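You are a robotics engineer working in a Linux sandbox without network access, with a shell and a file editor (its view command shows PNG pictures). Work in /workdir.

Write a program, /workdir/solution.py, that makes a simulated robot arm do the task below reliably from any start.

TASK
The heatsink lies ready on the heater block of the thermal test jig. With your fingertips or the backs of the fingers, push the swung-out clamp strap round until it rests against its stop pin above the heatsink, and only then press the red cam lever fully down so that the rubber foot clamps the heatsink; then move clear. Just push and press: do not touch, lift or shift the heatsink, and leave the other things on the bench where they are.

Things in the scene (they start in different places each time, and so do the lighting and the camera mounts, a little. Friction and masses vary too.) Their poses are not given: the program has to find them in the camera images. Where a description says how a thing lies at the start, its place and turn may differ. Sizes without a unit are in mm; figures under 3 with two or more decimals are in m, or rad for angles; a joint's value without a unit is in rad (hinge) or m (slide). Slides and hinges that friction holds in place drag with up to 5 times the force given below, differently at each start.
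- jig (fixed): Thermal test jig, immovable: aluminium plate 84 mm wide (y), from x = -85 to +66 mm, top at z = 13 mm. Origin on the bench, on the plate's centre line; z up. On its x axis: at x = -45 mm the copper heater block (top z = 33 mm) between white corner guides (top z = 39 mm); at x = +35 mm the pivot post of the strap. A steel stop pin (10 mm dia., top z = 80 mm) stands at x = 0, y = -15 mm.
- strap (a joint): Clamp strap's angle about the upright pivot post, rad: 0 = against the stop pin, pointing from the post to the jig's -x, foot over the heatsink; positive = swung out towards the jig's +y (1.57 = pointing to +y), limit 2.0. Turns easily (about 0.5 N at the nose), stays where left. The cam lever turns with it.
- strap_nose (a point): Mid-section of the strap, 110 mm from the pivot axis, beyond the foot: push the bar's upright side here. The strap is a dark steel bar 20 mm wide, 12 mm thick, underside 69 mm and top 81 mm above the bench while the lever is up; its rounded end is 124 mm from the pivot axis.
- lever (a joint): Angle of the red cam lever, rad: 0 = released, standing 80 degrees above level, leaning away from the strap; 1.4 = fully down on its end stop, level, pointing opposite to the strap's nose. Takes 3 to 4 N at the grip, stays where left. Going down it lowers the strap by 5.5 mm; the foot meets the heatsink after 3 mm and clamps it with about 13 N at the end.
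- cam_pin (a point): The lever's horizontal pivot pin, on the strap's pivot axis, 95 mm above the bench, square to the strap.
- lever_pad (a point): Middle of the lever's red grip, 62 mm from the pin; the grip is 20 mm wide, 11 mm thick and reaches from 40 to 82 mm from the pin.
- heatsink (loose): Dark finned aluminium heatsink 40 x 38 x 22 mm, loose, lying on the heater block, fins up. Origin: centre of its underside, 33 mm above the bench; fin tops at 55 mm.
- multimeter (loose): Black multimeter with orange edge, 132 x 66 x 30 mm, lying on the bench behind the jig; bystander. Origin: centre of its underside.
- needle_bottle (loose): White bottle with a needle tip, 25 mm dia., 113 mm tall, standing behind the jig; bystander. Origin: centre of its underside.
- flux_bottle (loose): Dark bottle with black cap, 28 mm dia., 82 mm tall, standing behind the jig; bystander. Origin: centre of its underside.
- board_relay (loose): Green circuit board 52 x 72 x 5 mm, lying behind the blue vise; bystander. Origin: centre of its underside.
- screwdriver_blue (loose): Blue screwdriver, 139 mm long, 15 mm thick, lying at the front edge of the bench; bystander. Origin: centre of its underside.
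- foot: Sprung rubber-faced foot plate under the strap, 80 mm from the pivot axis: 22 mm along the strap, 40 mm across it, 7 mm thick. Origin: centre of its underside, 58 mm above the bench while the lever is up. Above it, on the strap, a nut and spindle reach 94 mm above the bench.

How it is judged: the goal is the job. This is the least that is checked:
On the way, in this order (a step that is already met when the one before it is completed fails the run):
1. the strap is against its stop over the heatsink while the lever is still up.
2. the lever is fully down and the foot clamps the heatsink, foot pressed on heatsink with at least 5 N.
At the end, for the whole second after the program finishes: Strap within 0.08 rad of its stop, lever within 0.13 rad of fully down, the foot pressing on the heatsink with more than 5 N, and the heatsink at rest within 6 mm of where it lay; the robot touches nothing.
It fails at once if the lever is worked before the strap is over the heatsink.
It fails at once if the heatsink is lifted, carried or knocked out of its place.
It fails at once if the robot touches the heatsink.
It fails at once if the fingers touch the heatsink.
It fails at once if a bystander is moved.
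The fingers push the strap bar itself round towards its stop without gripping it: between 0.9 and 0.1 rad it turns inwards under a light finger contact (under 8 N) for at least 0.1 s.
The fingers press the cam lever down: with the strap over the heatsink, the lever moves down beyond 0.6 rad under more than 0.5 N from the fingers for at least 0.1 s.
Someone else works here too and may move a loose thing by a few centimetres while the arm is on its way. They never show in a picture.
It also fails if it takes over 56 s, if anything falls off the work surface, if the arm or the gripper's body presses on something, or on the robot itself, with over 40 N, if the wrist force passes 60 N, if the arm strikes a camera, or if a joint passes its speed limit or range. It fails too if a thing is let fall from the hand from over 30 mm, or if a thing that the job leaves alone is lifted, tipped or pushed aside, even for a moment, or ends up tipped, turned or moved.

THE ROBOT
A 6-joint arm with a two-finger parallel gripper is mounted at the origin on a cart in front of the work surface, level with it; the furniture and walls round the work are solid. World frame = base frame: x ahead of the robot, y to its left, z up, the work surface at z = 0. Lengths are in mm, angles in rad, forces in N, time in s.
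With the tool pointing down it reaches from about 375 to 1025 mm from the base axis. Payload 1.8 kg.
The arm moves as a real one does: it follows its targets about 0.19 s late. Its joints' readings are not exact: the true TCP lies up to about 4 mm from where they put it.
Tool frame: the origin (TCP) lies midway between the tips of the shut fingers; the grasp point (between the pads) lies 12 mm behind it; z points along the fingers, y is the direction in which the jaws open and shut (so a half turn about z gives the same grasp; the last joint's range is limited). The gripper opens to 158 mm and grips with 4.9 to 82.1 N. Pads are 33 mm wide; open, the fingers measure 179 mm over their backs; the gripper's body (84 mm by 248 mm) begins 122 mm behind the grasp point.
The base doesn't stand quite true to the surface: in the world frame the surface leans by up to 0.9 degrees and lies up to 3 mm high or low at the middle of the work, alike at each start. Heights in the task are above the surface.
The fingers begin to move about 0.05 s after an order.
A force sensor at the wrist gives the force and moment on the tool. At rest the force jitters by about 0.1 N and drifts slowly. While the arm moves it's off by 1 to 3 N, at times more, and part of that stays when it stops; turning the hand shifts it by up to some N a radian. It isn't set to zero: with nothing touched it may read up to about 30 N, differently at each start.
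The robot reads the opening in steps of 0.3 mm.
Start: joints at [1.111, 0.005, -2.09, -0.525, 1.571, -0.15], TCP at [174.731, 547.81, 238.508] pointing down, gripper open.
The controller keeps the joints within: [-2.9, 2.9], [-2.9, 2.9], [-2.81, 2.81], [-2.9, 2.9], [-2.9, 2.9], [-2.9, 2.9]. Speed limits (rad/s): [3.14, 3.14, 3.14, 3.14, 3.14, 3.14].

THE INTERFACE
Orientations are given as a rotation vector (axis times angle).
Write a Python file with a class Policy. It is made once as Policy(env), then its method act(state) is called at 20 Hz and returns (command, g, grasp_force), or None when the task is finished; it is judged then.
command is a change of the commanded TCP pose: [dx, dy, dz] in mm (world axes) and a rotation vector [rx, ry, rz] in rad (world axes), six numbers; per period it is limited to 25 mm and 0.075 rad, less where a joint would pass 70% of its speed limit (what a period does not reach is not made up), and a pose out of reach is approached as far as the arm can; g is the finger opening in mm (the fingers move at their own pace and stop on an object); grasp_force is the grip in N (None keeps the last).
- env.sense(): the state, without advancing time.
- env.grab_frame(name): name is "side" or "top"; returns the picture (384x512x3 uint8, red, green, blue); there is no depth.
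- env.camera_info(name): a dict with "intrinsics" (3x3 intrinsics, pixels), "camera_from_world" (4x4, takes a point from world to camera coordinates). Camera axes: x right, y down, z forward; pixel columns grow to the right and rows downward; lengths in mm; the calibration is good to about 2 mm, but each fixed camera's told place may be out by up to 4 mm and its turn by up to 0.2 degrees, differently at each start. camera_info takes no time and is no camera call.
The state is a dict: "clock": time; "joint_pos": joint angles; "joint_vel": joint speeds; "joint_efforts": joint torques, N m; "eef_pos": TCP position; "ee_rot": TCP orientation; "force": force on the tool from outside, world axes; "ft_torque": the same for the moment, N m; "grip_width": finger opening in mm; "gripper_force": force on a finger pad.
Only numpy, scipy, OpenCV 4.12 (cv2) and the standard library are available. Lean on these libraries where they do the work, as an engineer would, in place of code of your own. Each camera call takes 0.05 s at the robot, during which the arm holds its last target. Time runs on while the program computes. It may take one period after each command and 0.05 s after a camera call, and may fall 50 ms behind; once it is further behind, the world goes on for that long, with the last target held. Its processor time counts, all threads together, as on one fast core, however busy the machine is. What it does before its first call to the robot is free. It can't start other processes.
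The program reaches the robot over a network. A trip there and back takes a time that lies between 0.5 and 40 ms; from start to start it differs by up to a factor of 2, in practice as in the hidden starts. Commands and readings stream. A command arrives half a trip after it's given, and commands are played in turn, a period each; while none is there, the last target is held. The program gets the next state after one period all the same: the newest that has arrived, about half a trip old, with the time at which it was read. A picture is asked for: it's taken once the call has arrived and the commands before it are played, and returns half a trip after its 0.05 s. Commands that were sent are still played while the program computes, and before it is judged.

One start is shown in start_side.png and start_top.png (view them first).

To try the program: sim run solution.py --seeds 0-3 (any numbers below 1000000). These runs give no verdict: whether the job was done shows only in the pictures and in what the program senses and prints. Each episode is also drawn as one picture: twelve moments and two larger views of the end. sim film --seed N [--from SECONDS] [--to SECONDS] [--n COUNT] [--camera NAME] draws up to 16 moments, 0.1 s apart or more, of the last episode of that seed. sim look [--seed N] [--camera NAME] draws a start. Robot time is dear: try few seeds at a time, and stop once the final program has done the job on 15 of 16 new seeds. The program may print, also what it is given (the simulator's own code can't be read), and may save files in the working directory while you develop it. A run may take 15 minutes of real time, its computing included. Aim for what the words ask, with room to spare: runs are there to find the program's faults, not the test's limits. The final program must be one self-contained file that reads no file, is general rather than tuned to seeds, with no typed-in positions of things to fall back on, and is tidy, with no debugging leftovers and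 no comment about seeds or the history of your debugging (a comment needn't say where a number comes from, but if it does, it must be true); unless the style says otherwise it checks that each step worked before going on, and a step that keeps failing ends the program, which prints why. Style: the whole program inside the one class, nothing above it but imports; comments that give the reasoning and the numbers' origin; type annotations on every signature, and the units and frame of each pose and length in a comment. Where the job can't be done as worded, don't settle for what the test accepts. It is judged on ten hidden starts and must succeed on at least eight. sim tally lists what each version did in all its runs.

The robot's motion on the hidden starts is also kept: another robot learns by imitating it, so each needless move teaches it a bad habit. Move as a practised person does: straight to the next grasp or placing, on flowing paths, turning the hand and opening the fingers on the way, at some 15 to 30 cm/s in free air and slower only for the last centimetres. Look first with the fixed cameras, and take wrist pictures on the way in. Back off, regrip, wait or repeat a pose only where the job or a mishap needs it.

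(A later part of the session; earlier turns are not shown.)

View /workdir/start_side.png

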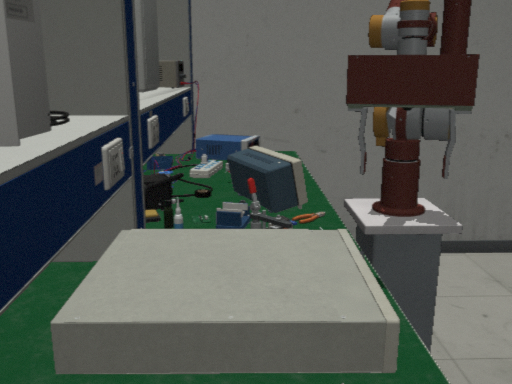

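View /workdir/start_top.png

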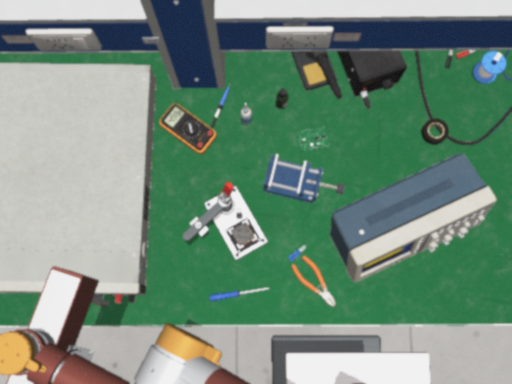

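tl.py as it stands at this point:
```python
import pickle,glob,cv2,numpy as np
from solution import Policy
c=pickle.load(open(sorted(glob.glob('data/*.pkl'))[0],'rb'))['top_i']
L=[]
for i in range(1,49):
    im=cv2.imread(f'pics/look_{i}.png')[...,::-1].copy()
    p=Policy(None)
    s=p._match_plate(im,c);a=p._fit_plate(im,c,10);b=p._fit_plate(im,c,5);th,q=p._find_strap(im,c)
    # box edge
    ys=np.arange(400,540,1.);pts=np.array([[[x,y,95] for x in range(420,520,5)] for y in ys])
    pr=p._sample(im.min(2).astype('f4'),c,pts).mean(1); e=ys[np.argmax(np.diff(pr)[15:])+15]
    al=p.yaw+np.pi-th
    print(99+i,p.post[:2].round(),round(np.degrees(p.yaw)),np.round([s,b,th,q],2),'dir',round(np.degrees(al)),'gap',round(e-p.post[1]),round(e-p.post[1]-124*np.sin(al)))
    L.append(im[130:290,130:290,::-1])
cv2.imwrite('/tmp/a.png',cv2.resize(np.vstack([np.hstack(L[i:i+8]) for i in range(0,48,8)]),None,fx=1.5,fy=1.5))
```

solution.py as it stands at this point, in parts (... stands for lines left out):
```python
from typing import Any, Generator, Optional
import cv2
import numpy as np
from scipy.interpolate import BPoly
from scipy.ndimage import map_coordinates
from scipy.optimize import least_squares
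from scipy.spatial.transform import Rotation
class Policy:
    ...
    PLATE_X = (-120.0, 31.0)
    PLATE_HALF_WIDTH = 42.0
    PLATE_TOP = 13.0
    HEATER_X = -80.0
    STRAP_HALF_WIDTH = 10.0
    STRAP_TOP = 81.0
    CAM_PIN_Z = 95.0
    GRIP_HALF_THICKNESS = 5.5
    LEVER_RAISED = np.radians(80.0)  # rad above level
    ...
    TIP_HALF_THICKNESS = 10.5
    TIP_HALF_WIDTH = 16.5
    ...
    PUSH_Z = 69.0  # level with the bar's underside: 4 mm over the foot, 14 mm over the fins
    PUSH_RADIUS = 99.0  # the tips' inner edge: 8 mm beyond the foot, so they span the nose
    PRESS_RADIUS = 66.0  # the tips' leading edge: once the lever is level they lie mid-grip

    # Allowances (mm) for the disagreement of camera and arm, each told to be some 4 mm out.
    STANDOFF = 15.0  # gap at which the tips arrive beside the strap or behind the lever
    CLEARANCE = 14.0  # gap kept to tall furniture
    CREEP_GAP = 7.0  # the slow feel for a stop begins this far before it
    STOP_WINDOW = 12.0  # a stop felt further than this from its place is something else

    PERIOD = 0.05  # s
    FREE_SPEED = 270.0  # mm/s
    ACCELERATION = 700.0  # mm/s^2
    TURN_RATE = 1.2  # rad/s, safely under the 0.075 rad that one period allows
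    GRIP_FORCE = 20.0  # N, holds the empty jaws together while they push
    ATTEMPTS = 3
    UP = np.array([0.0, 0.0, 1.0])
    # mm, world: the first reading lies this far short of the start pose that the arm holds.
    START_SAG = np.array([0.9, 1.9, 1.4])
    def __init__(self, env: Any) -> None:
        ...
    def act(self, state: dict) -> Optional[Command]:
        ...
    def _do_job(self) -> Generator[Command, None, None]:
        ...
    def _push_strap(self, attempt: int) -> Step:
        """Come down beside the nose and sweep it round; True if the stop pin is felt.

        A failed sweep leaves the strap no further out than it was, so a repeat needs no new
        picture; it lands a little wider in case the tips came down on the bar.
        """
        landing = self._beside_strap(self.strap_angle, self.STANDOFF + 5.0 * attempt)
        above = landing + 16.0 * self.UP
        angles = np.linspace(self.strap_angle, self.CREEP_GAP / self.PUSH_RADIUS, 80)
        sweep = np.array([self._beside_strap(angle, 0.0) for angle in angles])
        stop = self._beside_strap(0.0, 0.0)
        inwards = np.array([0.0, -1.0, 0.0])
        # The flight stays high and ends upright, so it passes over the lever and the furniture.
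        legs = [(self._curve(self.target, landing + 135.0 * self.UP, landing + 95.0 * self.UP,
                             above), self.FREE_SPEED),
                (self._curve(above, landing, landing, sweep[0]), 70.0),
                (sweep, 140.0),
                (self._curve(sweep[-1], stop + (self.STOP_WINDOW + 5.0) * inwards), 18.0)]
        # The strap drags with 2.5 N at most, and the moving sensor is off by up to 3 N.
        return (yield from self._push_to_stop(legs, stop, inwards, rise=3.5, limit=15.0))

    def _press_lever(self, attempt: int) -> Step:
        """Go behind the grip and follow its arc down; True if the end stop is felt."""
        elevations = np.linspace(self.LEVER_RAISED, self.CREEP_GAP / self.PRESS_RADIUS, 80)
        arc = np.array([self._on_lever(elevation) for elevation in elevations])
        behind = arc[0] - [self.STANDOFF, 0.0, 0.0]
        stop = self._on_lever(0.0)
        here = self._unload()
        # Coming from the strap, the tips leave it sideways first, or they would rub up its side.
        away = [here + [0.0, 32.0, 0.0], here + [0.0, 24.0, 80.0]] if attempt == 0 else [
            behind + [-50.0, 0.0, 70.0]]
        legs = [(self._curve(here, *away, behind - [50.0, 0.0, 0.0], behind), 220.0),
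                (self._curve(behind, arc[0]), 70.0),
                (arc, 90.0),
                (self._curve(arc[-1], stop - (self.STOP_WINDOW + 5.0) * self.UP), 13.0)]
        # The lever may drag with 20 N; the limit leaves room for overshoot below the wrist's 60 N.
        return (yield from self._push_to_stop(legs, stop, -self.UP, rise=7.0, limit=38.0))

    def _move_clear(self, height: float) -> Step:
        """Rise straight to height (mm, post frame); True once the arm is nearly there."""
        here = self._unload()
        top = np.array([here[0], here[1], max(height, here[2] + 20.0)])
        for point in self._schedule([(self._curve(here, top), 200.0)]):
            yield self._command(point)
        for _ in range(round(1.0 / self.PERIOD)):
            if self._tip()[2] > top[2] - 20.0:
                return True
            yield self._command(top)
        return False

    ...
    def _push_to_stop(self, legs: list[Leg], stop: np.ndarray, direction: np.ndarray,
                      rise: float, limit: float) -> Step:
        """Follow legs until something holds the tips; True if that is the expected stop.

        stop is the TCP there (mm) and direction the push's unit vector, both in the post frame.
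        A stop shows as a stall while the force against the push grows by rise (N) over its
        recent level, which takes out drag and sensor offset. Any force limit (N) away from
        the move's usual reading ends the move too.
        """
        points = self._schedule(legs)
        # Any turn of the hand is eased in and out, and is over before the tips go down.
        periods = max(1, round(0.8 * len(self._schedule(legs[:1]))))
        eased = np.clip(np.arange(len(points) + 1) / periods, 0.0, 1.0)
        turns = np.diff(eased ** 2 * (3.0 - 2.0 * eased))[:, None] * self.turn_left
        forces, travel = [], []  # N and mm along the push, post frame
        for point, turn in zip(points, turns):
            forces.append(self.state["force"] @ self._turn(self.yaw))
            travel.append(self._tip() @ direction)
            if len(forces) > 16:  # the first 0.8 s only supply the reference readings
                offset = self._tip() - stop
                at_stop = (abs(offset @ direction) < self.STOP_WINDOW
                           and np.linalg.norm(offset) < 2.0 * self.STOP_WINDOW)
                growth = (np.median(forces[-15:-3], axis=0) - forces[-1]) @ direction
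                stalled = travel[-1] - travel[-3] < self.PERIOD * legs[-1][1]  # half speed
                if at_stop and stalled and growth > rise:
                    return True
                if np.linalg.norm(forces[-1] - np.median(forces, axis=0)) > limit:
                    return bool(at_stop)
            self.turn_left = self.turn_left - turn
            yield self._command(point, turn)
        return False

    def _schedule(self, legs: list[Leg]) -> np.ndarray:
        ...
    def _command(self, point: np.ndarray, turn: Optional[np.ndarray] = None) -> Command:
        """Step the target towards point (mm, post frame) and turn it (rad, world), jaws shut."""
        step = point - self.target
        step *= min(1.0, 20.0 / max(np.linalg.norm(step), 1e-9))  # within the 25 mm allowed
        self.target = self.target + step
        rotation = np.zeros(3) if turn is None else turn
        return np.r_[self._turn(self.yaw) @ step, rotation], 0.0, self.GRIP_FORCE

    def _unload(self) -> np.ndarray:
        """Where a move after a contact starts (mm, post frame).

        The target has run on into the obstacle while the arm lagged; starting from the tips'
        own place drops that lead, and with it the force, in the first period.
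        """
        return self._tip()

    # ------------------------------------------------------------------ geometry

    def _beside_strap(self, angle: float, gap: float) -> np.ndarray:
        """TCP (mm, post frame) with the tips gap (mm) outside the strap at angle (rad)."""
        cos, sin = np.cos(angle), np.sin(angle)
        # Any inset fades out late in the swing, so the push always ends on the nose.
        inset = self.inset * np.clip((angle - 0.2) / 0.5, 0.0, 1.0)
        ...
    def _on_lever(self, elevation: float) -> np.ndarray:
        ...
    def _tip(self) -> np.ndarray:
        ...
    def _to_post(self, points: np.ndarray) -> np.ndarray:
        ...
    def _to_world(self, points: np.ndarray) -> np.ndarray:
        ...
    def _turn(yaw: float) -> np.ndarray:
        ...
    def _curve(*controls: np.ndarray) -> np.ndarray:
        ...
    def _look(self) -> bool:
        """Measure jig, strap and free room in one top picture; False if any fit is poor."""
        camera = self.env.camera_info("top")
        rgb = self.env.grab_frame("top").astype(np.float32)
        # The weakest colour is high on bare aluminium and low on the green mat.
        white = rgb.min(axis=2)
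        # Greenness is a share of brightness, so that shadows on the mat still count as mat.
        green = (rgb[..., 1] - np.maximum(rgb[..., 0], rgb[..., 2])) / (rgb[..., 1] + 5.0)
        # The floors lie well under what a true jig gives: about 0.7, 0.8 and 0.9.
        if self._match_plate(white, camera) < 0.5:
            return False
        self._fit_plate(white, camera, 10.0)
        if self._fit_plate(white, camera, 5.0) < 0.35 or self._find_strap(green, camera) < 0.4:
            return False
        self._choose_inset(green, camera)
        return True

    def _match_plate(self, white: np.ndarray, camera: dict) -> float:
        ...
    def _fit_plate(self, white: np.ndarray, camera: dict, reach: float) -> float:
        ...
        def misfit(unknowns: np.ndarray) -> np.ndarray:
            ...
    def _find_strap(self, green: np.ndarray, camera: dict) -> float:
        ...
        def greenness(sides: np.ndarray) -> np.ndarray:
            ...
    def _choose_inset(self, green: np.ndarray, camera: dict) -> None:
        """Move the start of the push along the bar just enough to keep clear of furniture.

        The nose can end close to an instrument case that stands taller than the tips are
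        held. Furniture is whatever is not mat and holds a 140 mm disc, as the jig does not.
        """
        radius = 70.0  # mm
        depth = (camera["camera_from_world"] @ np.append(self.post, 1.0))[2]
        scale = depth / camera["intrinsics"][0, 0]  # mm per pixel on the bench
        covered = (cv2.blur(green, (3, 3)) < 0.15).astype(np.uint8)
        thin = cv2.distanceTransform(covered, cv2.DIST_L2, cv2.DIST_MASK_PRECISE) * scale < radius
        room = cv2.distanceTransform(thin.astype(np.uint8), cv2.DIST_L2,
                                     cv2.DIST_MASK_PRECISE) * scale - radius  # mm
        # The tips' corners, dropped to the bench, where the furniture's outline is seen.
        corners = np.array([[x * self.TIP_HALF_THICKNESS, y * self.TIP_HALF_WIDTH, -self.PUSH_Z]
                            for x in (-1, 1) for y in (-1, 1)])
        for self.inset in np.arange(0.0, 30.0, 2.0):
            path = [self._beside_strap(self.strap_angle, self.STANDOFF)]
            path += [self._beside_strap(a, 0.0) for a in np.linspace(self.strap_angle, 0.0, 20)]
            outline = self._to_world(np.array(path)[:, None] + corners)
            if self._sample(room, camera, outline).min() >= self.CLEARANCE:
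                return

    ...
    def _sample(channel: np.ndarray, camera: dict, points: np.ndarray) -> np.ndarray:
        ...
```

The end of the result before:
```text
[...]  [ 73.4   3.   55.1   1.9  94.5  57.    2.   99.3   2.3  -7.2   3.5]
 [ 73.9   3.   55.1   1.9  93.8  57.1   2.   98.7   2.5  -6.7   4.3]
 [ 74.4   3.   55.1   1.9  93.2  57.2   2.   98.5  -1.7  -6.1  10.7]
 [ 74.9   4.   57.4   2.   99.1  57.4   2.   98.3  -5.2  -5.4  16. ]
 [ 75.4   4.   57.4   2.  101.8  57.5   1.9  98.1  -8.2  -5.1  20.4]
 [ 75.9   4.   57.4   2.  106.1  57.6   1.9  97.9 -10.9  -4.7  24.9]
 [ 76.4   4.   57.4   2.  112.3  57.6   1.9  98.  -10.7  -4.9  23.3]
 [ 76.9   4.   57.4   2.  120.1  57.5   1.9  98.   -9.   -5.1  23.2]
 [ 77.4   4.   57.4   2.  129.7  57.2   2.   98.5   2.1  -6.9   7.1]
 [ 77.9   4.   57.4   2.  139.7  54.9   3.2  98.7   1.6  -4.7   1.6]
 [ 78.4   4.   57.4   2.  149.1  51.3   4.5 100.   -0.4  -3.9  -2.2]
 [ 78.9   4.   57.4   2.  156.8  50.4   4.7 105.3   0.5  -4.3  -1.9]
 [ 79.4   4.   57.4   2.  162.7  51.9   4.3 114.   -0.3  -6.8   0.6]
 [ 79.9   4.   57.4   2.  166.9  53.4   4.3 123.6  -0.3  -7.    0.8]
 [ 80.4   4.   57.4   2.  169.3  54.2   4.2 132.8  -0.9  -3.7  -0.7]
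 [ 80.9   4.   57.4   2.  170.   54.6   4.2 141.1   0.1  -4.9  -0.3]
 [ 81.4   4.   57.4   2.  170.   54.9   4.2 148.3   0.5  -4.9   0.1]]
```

```bash
cd /workdir; python - <<'E'
s=open('solution.py').read()
s=s.replace("CREEP_GAP = 7.0","CREEP_GAP = 6.0").replace("inwards), 18.0)]","inwards), self.CREEP_SPEED)]")
s=s.replace("""(self._curve(arc[-1], stop - (self.STOP_WINDOW + 5.0) * self.UP), 13.0)]""","""(self._curve(arc[-1], stop - self.OVERRUN * self.UP), self.CREEP_SPEED)]""")
s=s.replace("(self.STOP_WINDOW + 5.0) * inwards","self.OVERRUN * inwards")
s=s.replace("""is something else
""","""is something else
    OVERRUN = 17.0  # the target may go this far past a stop: the window plus the arm's lag
""")
s=s.replace("""    ACCELERATION =""","""    # mm/s. The arm runs on for about 0.2 s after a stop is felt, which at this speed adds 10 N.
    CREEP_SPEED = 12.0
    ACCELERATION =""").replace("which at this speed adds 10 N","adding some 10 N at this pace")
a=s.index("    def _unload");b=s.index("    # ------------------------------------------------------------------ geometry")
s=s[:a]+s[b:]
s=s.replace("""        here = self._unload()
        # Coming from the strap, the tips leave it sideways first, or they would rub up its side.
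        away = [here + [0.0, 32.0, 0.0], here + [0.0, 24.0, 80.0]] if attempt == 0 else [
            behind + [-50.0, 0.0, 70.0]]
""","""        # The target ran on past the contact; starting from the tips' own place drops that load.
        here = self._tip()
        if attempt == 0:  # leave the strap sideways first, so as not to rub up its side
            away = [here + [0.0, 32.0, 0.0], here + [0.0, 24.0, 80.0]]
        else:  # come back over the top of the lever
            away = [behind + [-50.0, 0.0, 70.0]]
""").replace("here = self._unload()","here = self._tip()  # not the target, which may have run on past a contact")
open('solution.py','w').write(s)
E
cat > tl.py <<'E'
import pickle,glob,cv2,numpy as np,time
from solution import Policy
cv2.setNumThreads(1)
c=pickle.load(open(sorted(glob.glob('data/*.pkl'))[0],'rb'))['top_i']
class E:
    def camera_info(s,n): return c
    def grab_frame(s,n): return im
class P(Policy):
    def _match_plate(s,*a): s.q=[super()._match_plate(*a)];return s.q[-1]
    def _fit_plate(s,*a): s.q+=[super()._fit_plate(*a)];return s.q[-1]
    def _find_strap(s,*a): s.q+=[super()._find_strap(*a)];return s.q[-1]
R=[]
for i in range(1,49):
    im=cv2.imread(f'pics/look_{i}.png')[...,::-1].copy();p=P(E());t=time.time();ok=p._look();R.append([ok,*p.q,p.inset,time.time()-t])
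R=np.array(R);print(R.min(0).round(2),np.median(R,0).round(2),R.max(0).round(2),np.sort(R[:,3])[:6].round(2),R[:,5],sep='\n')
E
python tl.py
cat solution.py devtail.py > dev.py; cp dev.py fault.py; cat >> fault.py <<'E'

Dev = Policy
class Policy(Dev):
    def _push_strap(s, attempt):
        s.PUSH_Z = 105.0 if attempt == 0 else 69.0   # first sweep passes over the strap
        return (yield from super()._push_strap(attempt))
    def _press_lever(s, attempt):
        s.miss = 45.0 if attempt == 0 else 0.0       # first press passes beside the lever
        return (yield from super()._press_lever(attempt))
    def _on_lever(s, e):
        return super()._on_lever(e) + [0, s.miss, 0]
E
rm logs/*; sim run fault.py --seeds 7; sim run dev.py --seeds 200-203; python ana.py
```

View /tmp/a.png

```text
[1.   0.66 0.62 0.62 0.74 0.   0.06]
[1.   0.73 0.88 0.88 0.93 0.   0.06]
[ 1.    0.78  0.92  0.92  1.05 20.    0.08]
[0.62 0.82 0.83 0.83 0.84 0.84]
[ 0.  0.  0.  0.  0.  0.  0.  0.  4.  0.  0. 14.  0.  0.  0.  0.  0.  2.
  0.  0.  0. 20.  0.  0.  0.  0.  0.  0.  0.  0.  0.  0.  0.  0.  0.  0.
  0.  0.  0.  0.  0.  0.  0.  0.  0.  0.  0.  0.]
seed 7: ran (22.17 s)
  peaks (forces smoothed over 0.04 s; joint_speed as a share of its limit): {'wrist_N': 20.07, 'joint_speed': 0.38}
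  printed:
      t 5.30 False tip-stop [  0.1 -15.3   0.1]
    Did not feel the strap against its stop pin; the tips ended at [-109.   11.  105.] mm.
      t 9.65 True tip-stop [0.6 0.7 0.2]
      t 13.80 False tip-stop [  0.1  -0.5 -15.3]
    Did not feel the lever down on its end stop; the tips ended at [56. 46. 85.] mm.
      t 18.00 True tip-stop [ 1.9 -0.  -2.2]
    Done: strap on its stop, lever down, hand clear.
      post [492. 288.   0.] yaw 21 strap 1.13 inset 0.0 T 18.7
seed 7 drawn, picture: /workdir/pics/film_15_7.png
1 run
seed 200: ran (11.73 s)
  peaks (forces smoothed over 0.04 s; joint_speed as a share of its limit): {'wrist_N': 27.19, 'joint_speed': 0.23}
  printed:
      t 4.20 True tip-stop [0.3 3.1 0.2]
      t 7.50 True tip-stop [ 0.7  1.4 -2.7]
    Done: strap on its stop, lever down, hand clear.
      post [448. 228.   0.] yaw -10 strap 1.24 inset 0.0 T 8.2
seed 201: ran (12.27 s)
  peaks (forces smoothed over 0.04 s; joint_speed as a share of its limit): {'wrist_N': 30.71, 'joint_speed': 0.24}
  printed:
      t 4.69 True tip-stop [ 0.4 -2.9  0.4]
      t 7.99 True tip-stop [ 0.5  1.1 -2.9]
    Done: strap on its stop, lever down, hand clear.
      post [442. 216.   0.] yaw -14 strap 1.23 inset 0.0 T 8.69
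seed 202: ran (12.08 s)
  peaks (forces smoothed over 0.04 s; joint_speed as a share of its limit): {'wrist_N': 23.23, 'joint_speed': 0.32}
  printed:
      t 4.60 True tip-stop [0.5 2.2 0.1]
      t 7.95 True tip-stop [ 2.3  0.7 -2.3]
    Done: strap on its stop, lever down, hand clear.
      post [473. 290.   0.] yaw 15 strap 1.64 inset 0.0 T 8.65
seed 203: ran (11.82 s)
  peaks (forces smoothed over 0.04 s; joint_speed as a share of its limit): {'wrist_N': 23.21, 'joint_speed': 0.24}
  printed:
      t 4.54 True tip-stop [ 0.3 -5.5  0.5]
      t 7.79 True tip-stop [ 0.9  1.2 -2.4]
    Done: strap on its stop, lever down, hand clear.
      post [425. 307.   0.] yaw -2 strap 1.16 inset 0.0 T 8.49
seed 200 drawn, picture: /workdir/pics/film_19_200.png
seed 201 drawn, picture: /workdir/pics/film_19_201.png
seed 202 drawn, picture: /workdir/pics/film_19_202.png
seed 203 drawn, picture: /workdir/pics/film_19_203.png
4 run
492_288.pkl grip y -0.2 ang 0.004 xmax 82 | side dz 1.5 | strapF 4.3 minz 103.0 leverdrag nan peak 20.2 turn 0.036
473_290.pkl grip y -0.1 ang 0.002 xmax 82 | side dz -2.3 | strapF 10.6 minz 66.4 leverdrag 3.6 peak 23.9 turn 0.028
442_216.pkl grip y -0.4 ang 0.007 xmax 82 | side dz -1.8 | strapF 10.1 minz 67.0 leverdrag 2.9 peak 31.1 turn 0.003
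448_228.pkl grip y -0.1 ang 0.001 xmax 82 | side dz -5.5 | strapF 10.1 minz 67.4 leverdrag 2.8 peak 27.3 turn 0.007
425_307.pkl grip y -0.5 ang 0.008 xmax 82 | side dz 2.5 | strapF 10.8 minz 66.8 leverdrag 3.1 peak 23.6 turn 0.015
numpy/_core/fromnumeric.py:3860: RuntimeWarning: Mean of empty slice.
  return _methods._mean(a, axis=axis, dtype=dtype,
numpy/_core/_methods.py:144: RuntimeWarning: invalid value encountered in scalar divide
  ret = ret.dtype.type(ret / rcount)
```

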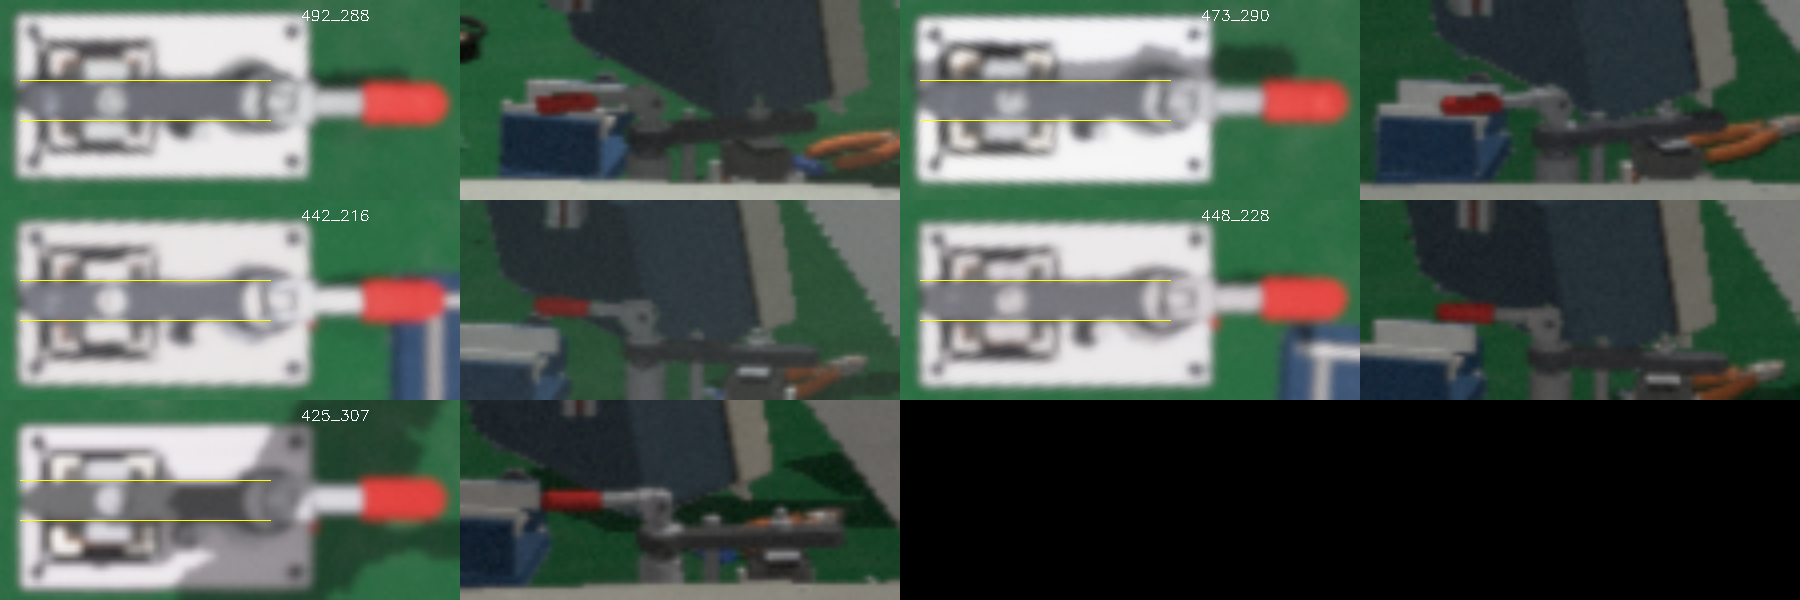

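```bash
cd /workdir; python - <<'E'
s=open('solution.py').read()
s=s.replace("""        for self.inset in np.arange(0.0, 30.0, 2.0):
""","""        for inset in np.arange(0.0, 30.0, 2.0):  # mm; the last is kept if none is enough
            self.inset = float(inset)
""")
s=s.replace("about 0.7, 0.8 and 0.9","about 0.7, 0.9 and 0.9")
s=s.replace("# The strap drags with 2.5 N at most, and the moving sensor is off by up to 3 N.","# The rise tops the moving sensor's 3 N error; the limit is far above the 2.5 N of drag.")
s=s.replace("forces, travel = [], []  # N and mm along the push, post frame","forces, travel = [], []  # N, post frame; mm along the push")
open('solution.py','w').write(s)
E
awk 'length>100' solution.py; sim run solution.py --seeds 1000-1007;  sim run solution.py --seeds 1008-1015
```

```text
seed 1000: ran (10.19 s)
  peaks (forces smoothed over 0.04 s; joint_speed as a share of its limit): {'wrist_N': 23.07, 'joint_speed': 0.19}
  printed:
    Done: strap on its stop, lever down, hand clear.
seed 1001: ran (9.04 s)
  peaks (forces smoothed over 0.04 s; joint_speed as a share of its limit): {'wrist_N': 22.04, 'joint_speed': 0.34}
  printed:
    Done: strap on its stop, lever down, hand clear.
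seed 1002: ran (9.55 s)
  peaks (forces smoothed over 0.04 s; joint_speed as a share of its limit): {'wrist_N': 20.92, 'joint_speed': 0.4}
  printed:
    Done: strap on its stop, lever down, hand clear.
seed 1003: ran (10.4 s)
  peaks (forces smoothed over 0.04 s; joint_speed as a share of its limit): {'wrist_N': 24.18, 'joint_speed': 0.21}
  printed:
    Done: strap on its stop, lever down, hand clear.
seed 1004: ran (9.59 s)
  peaks (forces smoothed over 0.04 s; joint_speed as a share of its limit): {'wrist_N': 19.16, 'joint_speed': 0.18}
  printed:
    Done: strap on its stop, lever down, hand clear.
seed 1005: ran (9.32 s)
  peaks (forces smoothed over 0.04 s; joint_speed as a share of its limit): {'wrist_N': 21.28, 'joint_speed': 0.35}
  printed:
    Done: strap on its stop, lever down, hand clear.
seed 1006: ran (9.74 s)
  peaks (forces smoothed over 0.04 s; joint_speed as a share of its limit): {'wrist_N': 25.49, 'joint_speed': 0.24}
  printed:
    Done: strap on its stop, lever down, hand clear.
seed 1007: ran (9.44 s)
  peaks (forces smoothed over 0.04 s; joint_speed as a share of its limit): {'wrist_N': 23.39, 'joint_speed': 0.2}
  printed:
    Done: strap on its stop, lever down, hand clear.
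seed 1000 drawn, picture: /workdir/pics/film_27_1000.png
seed 1001 drawn, picture: /workdir/pics/film_27_1001.png
seed 1002 drawn, picture: /workdir/pics/film_27_1002.png
seed 1003 drawn, picture: /workdir/pics/film_27_1003.png
seed 1004 drawn, picture: /workdir/pics/film_27_1004.png
seed 1005 drawn, picture: /workdir/pics/film_27_1005.png
seed 1006 drawn, picture: /workdir/pics/film_27_1006.png
seed 1007 drawn, picture: /workdir/pics/film_27_1007.png
8 run
seed 1008: ran (9.09 s)
  peaks (forces smoothed over 0.04 s; joint_speed as a share of its limit): {'wrist_N': 27.49, 'joint_speed': 0.35}
  printed:
    Done: strap on its stop, lever down, hand clear.
seed 1009: ran (9.27 s)
  peaks (forces smoothed over 0.04 s; joint_speed as a share of its limit): {'wrist_N': 22.37, 'joint_speed': 0.42}
  printed:
    Done: strap on its stop, lever down, hand clear.
seed 1010: ran (9.74 s)
  peaks (forces smoothed over 0.04 s; joint_speed as a share of its limit): {'wrist_N': 26.78, 'joint_speed': 0.21}
  printed:
    Done: strap on its stop, lever down, hand clear.
seed 1011: ran (10.0 s)
  peaks (forces smoothed over 0.04 s; joint_speed as a share of its limit): {'wrist_N': 25.79, 'joint_speed': 0.21}
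  printed:
    Done: strap on its stop, lever down, hand clear.
seed 1012: ran (9.49 s)
  peaks (forces smoothed over 0.04 s; joint_speed as a share of its limit): {'wrist_N': 19.19, 'joint_speed': 0.4}
  printed:
    Done: strap on its stop, lever down, hand clear.
seed 1013: ran (9.57 s)
  peaks (forces smoothed over 0.04 s; joint_speed as a share of its limit): {'wrist_N': 23.99, 'joint_speed': 0.27}
  printed:
    Done: strap on its stop, lever down, hand clear.
seed 1014: ran (10.15 s)
  peaks (forces smoothed over 0.04 s; joint_speed as a share of its limit): {'wrist_N': 22.78, 'joint_speed': 0.41}
  printed:
    Done: strap on its stop, lever down, hand clear.
seed 1015: ran (9.87 s)
  peaks (forces smoothed over 0.04 s; joint_speed as a share of its limit): {'wrist_N': 28.74, 'joint_speed': 0.21}
  printed:
    Done: strap on its stop, lever down, hand clear.
seed 1008 drawn, picture: /workdir/pics/film_35_1008.png
seed 1009 drawn, picture: /workdir/pics/film_35_1009.png
seed 1010 drawn, picture: /workdir/pics/film_35_1010.png
seed 1011 drawn, picture: /workdir/pics/film_35_1011.png
seed 1012 drawn, picture: /workdir/pics/film_35_1012.png
seed 1013 drawn, picture: /workdir/pics/film_35_1013.png
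seed 1014 drawn, picture: /workdir/pics/film_35_1014.png
seed 1015 drawn, picture: /workdir/pics/film_35_1015.png
8 run
```

```bash
cd /workdir; python - <<'E'
import cv2,glob,numpy as np
F=sorted(glob.glob('pics/film_*_10[01][0-9].png'),key=lambda f:f[-8:])
A=[cv2.imread(f) for f in F]
g=lambda L:np.vstack([np.hstack(L[i:i+4]) for i in range(0,16,4)])
cv2.imwrite('/tmp/a.png',g([cv2.resize(a[860:970,830:1000],None,fx=3,fy=3,interpolation=cv2.INTER_CUBIC) for a in A]))
cv2.imwrite('/tmp/b.png',g([cv2.resize(a[740:1060,140:460],None,fx=1.5,fy=1.5) for a in A]))
E
sim tally solution.py
```

View /tmp/a.png

View /tmp/b.png

```text
version 1, grab.py: 8 runs, on seeds 0-7; peak wrist force 0 N, highest fall 0 mm, largest shift of a thing to be left alone 0 mm
version 2, probe.py: 2 runs, on seeds 0-1; peak wrist force 27 N, highest fall 0 mm, largest shift of a thing to be left alone 0 mm
version 3, dev.py: 4 runs, on seeds 106,111,121,125; peak wrist force 26 N, highest fall 0 mm, largest shift of a thing to be left alone 0 mm
version 4, fault.py: 1 runs, on seeds 7; peak wrist force 20 N, highest fall 0 mm, largest shift of a thing to be left alone 0 mm
version 5, dev.py: 4 runs, on seeds 200-203; peak wrist force 31 N, highest fall 0 mm, largest shift of a thing to be left alone 0 mm
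version 6, solution.py as it stands: 16 runs, on seeds 1000-1015; peak wrist force 29 N, highest fall 0 mm, largest shift of a thing to be left alone 0 mm
```

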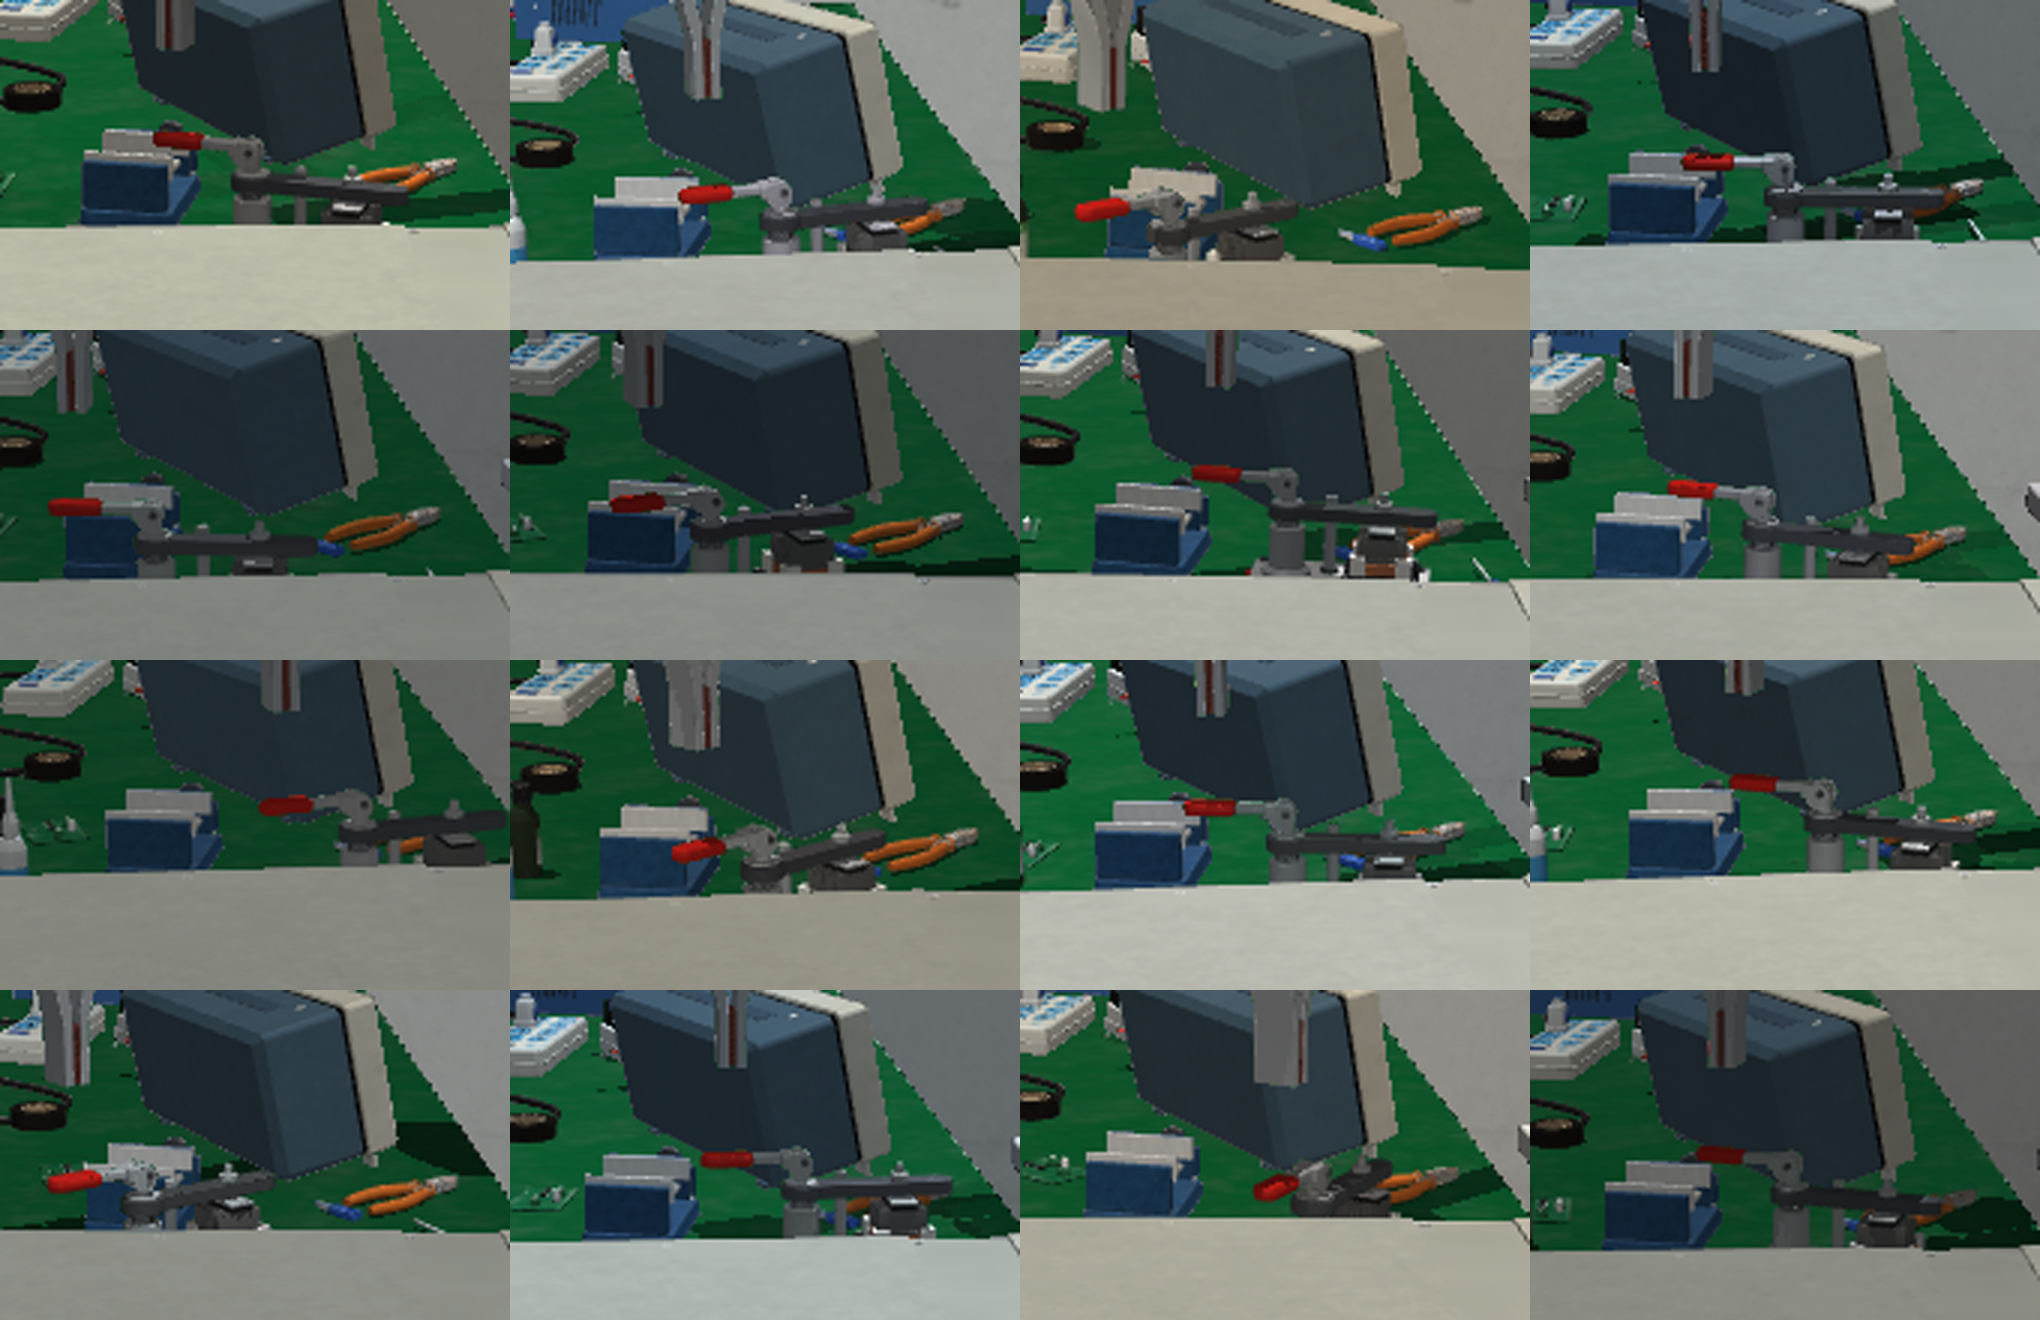

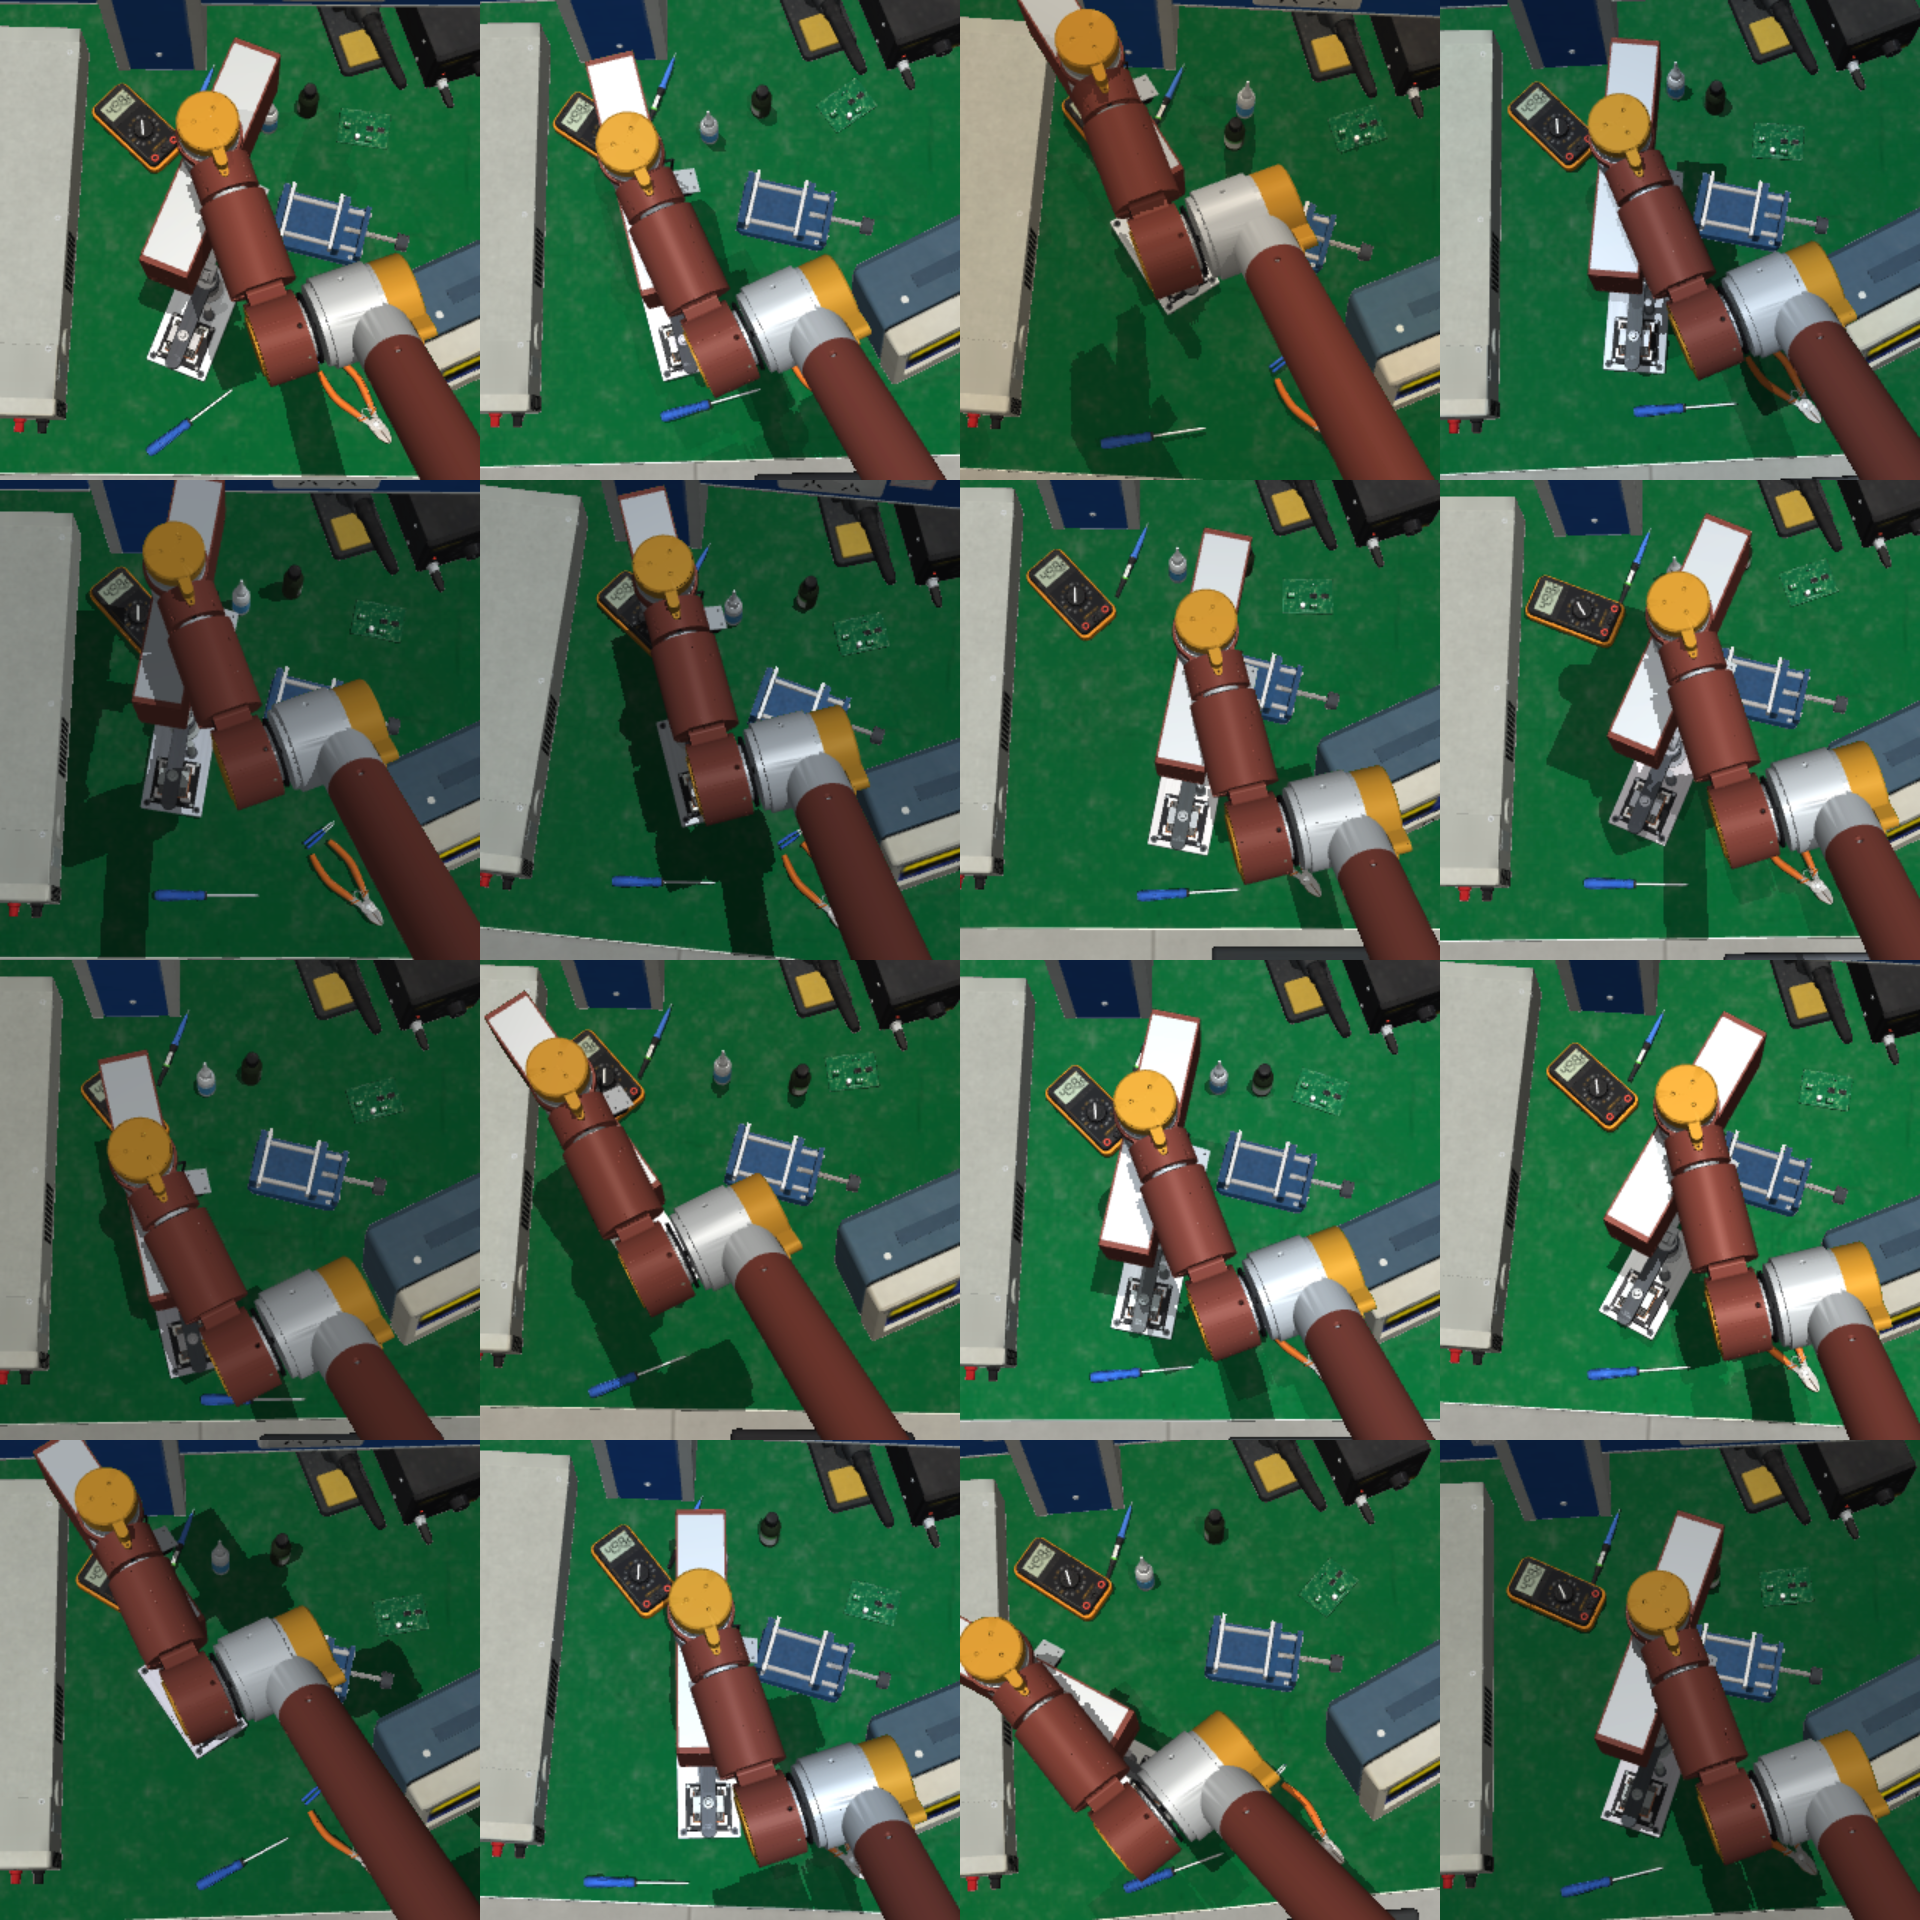

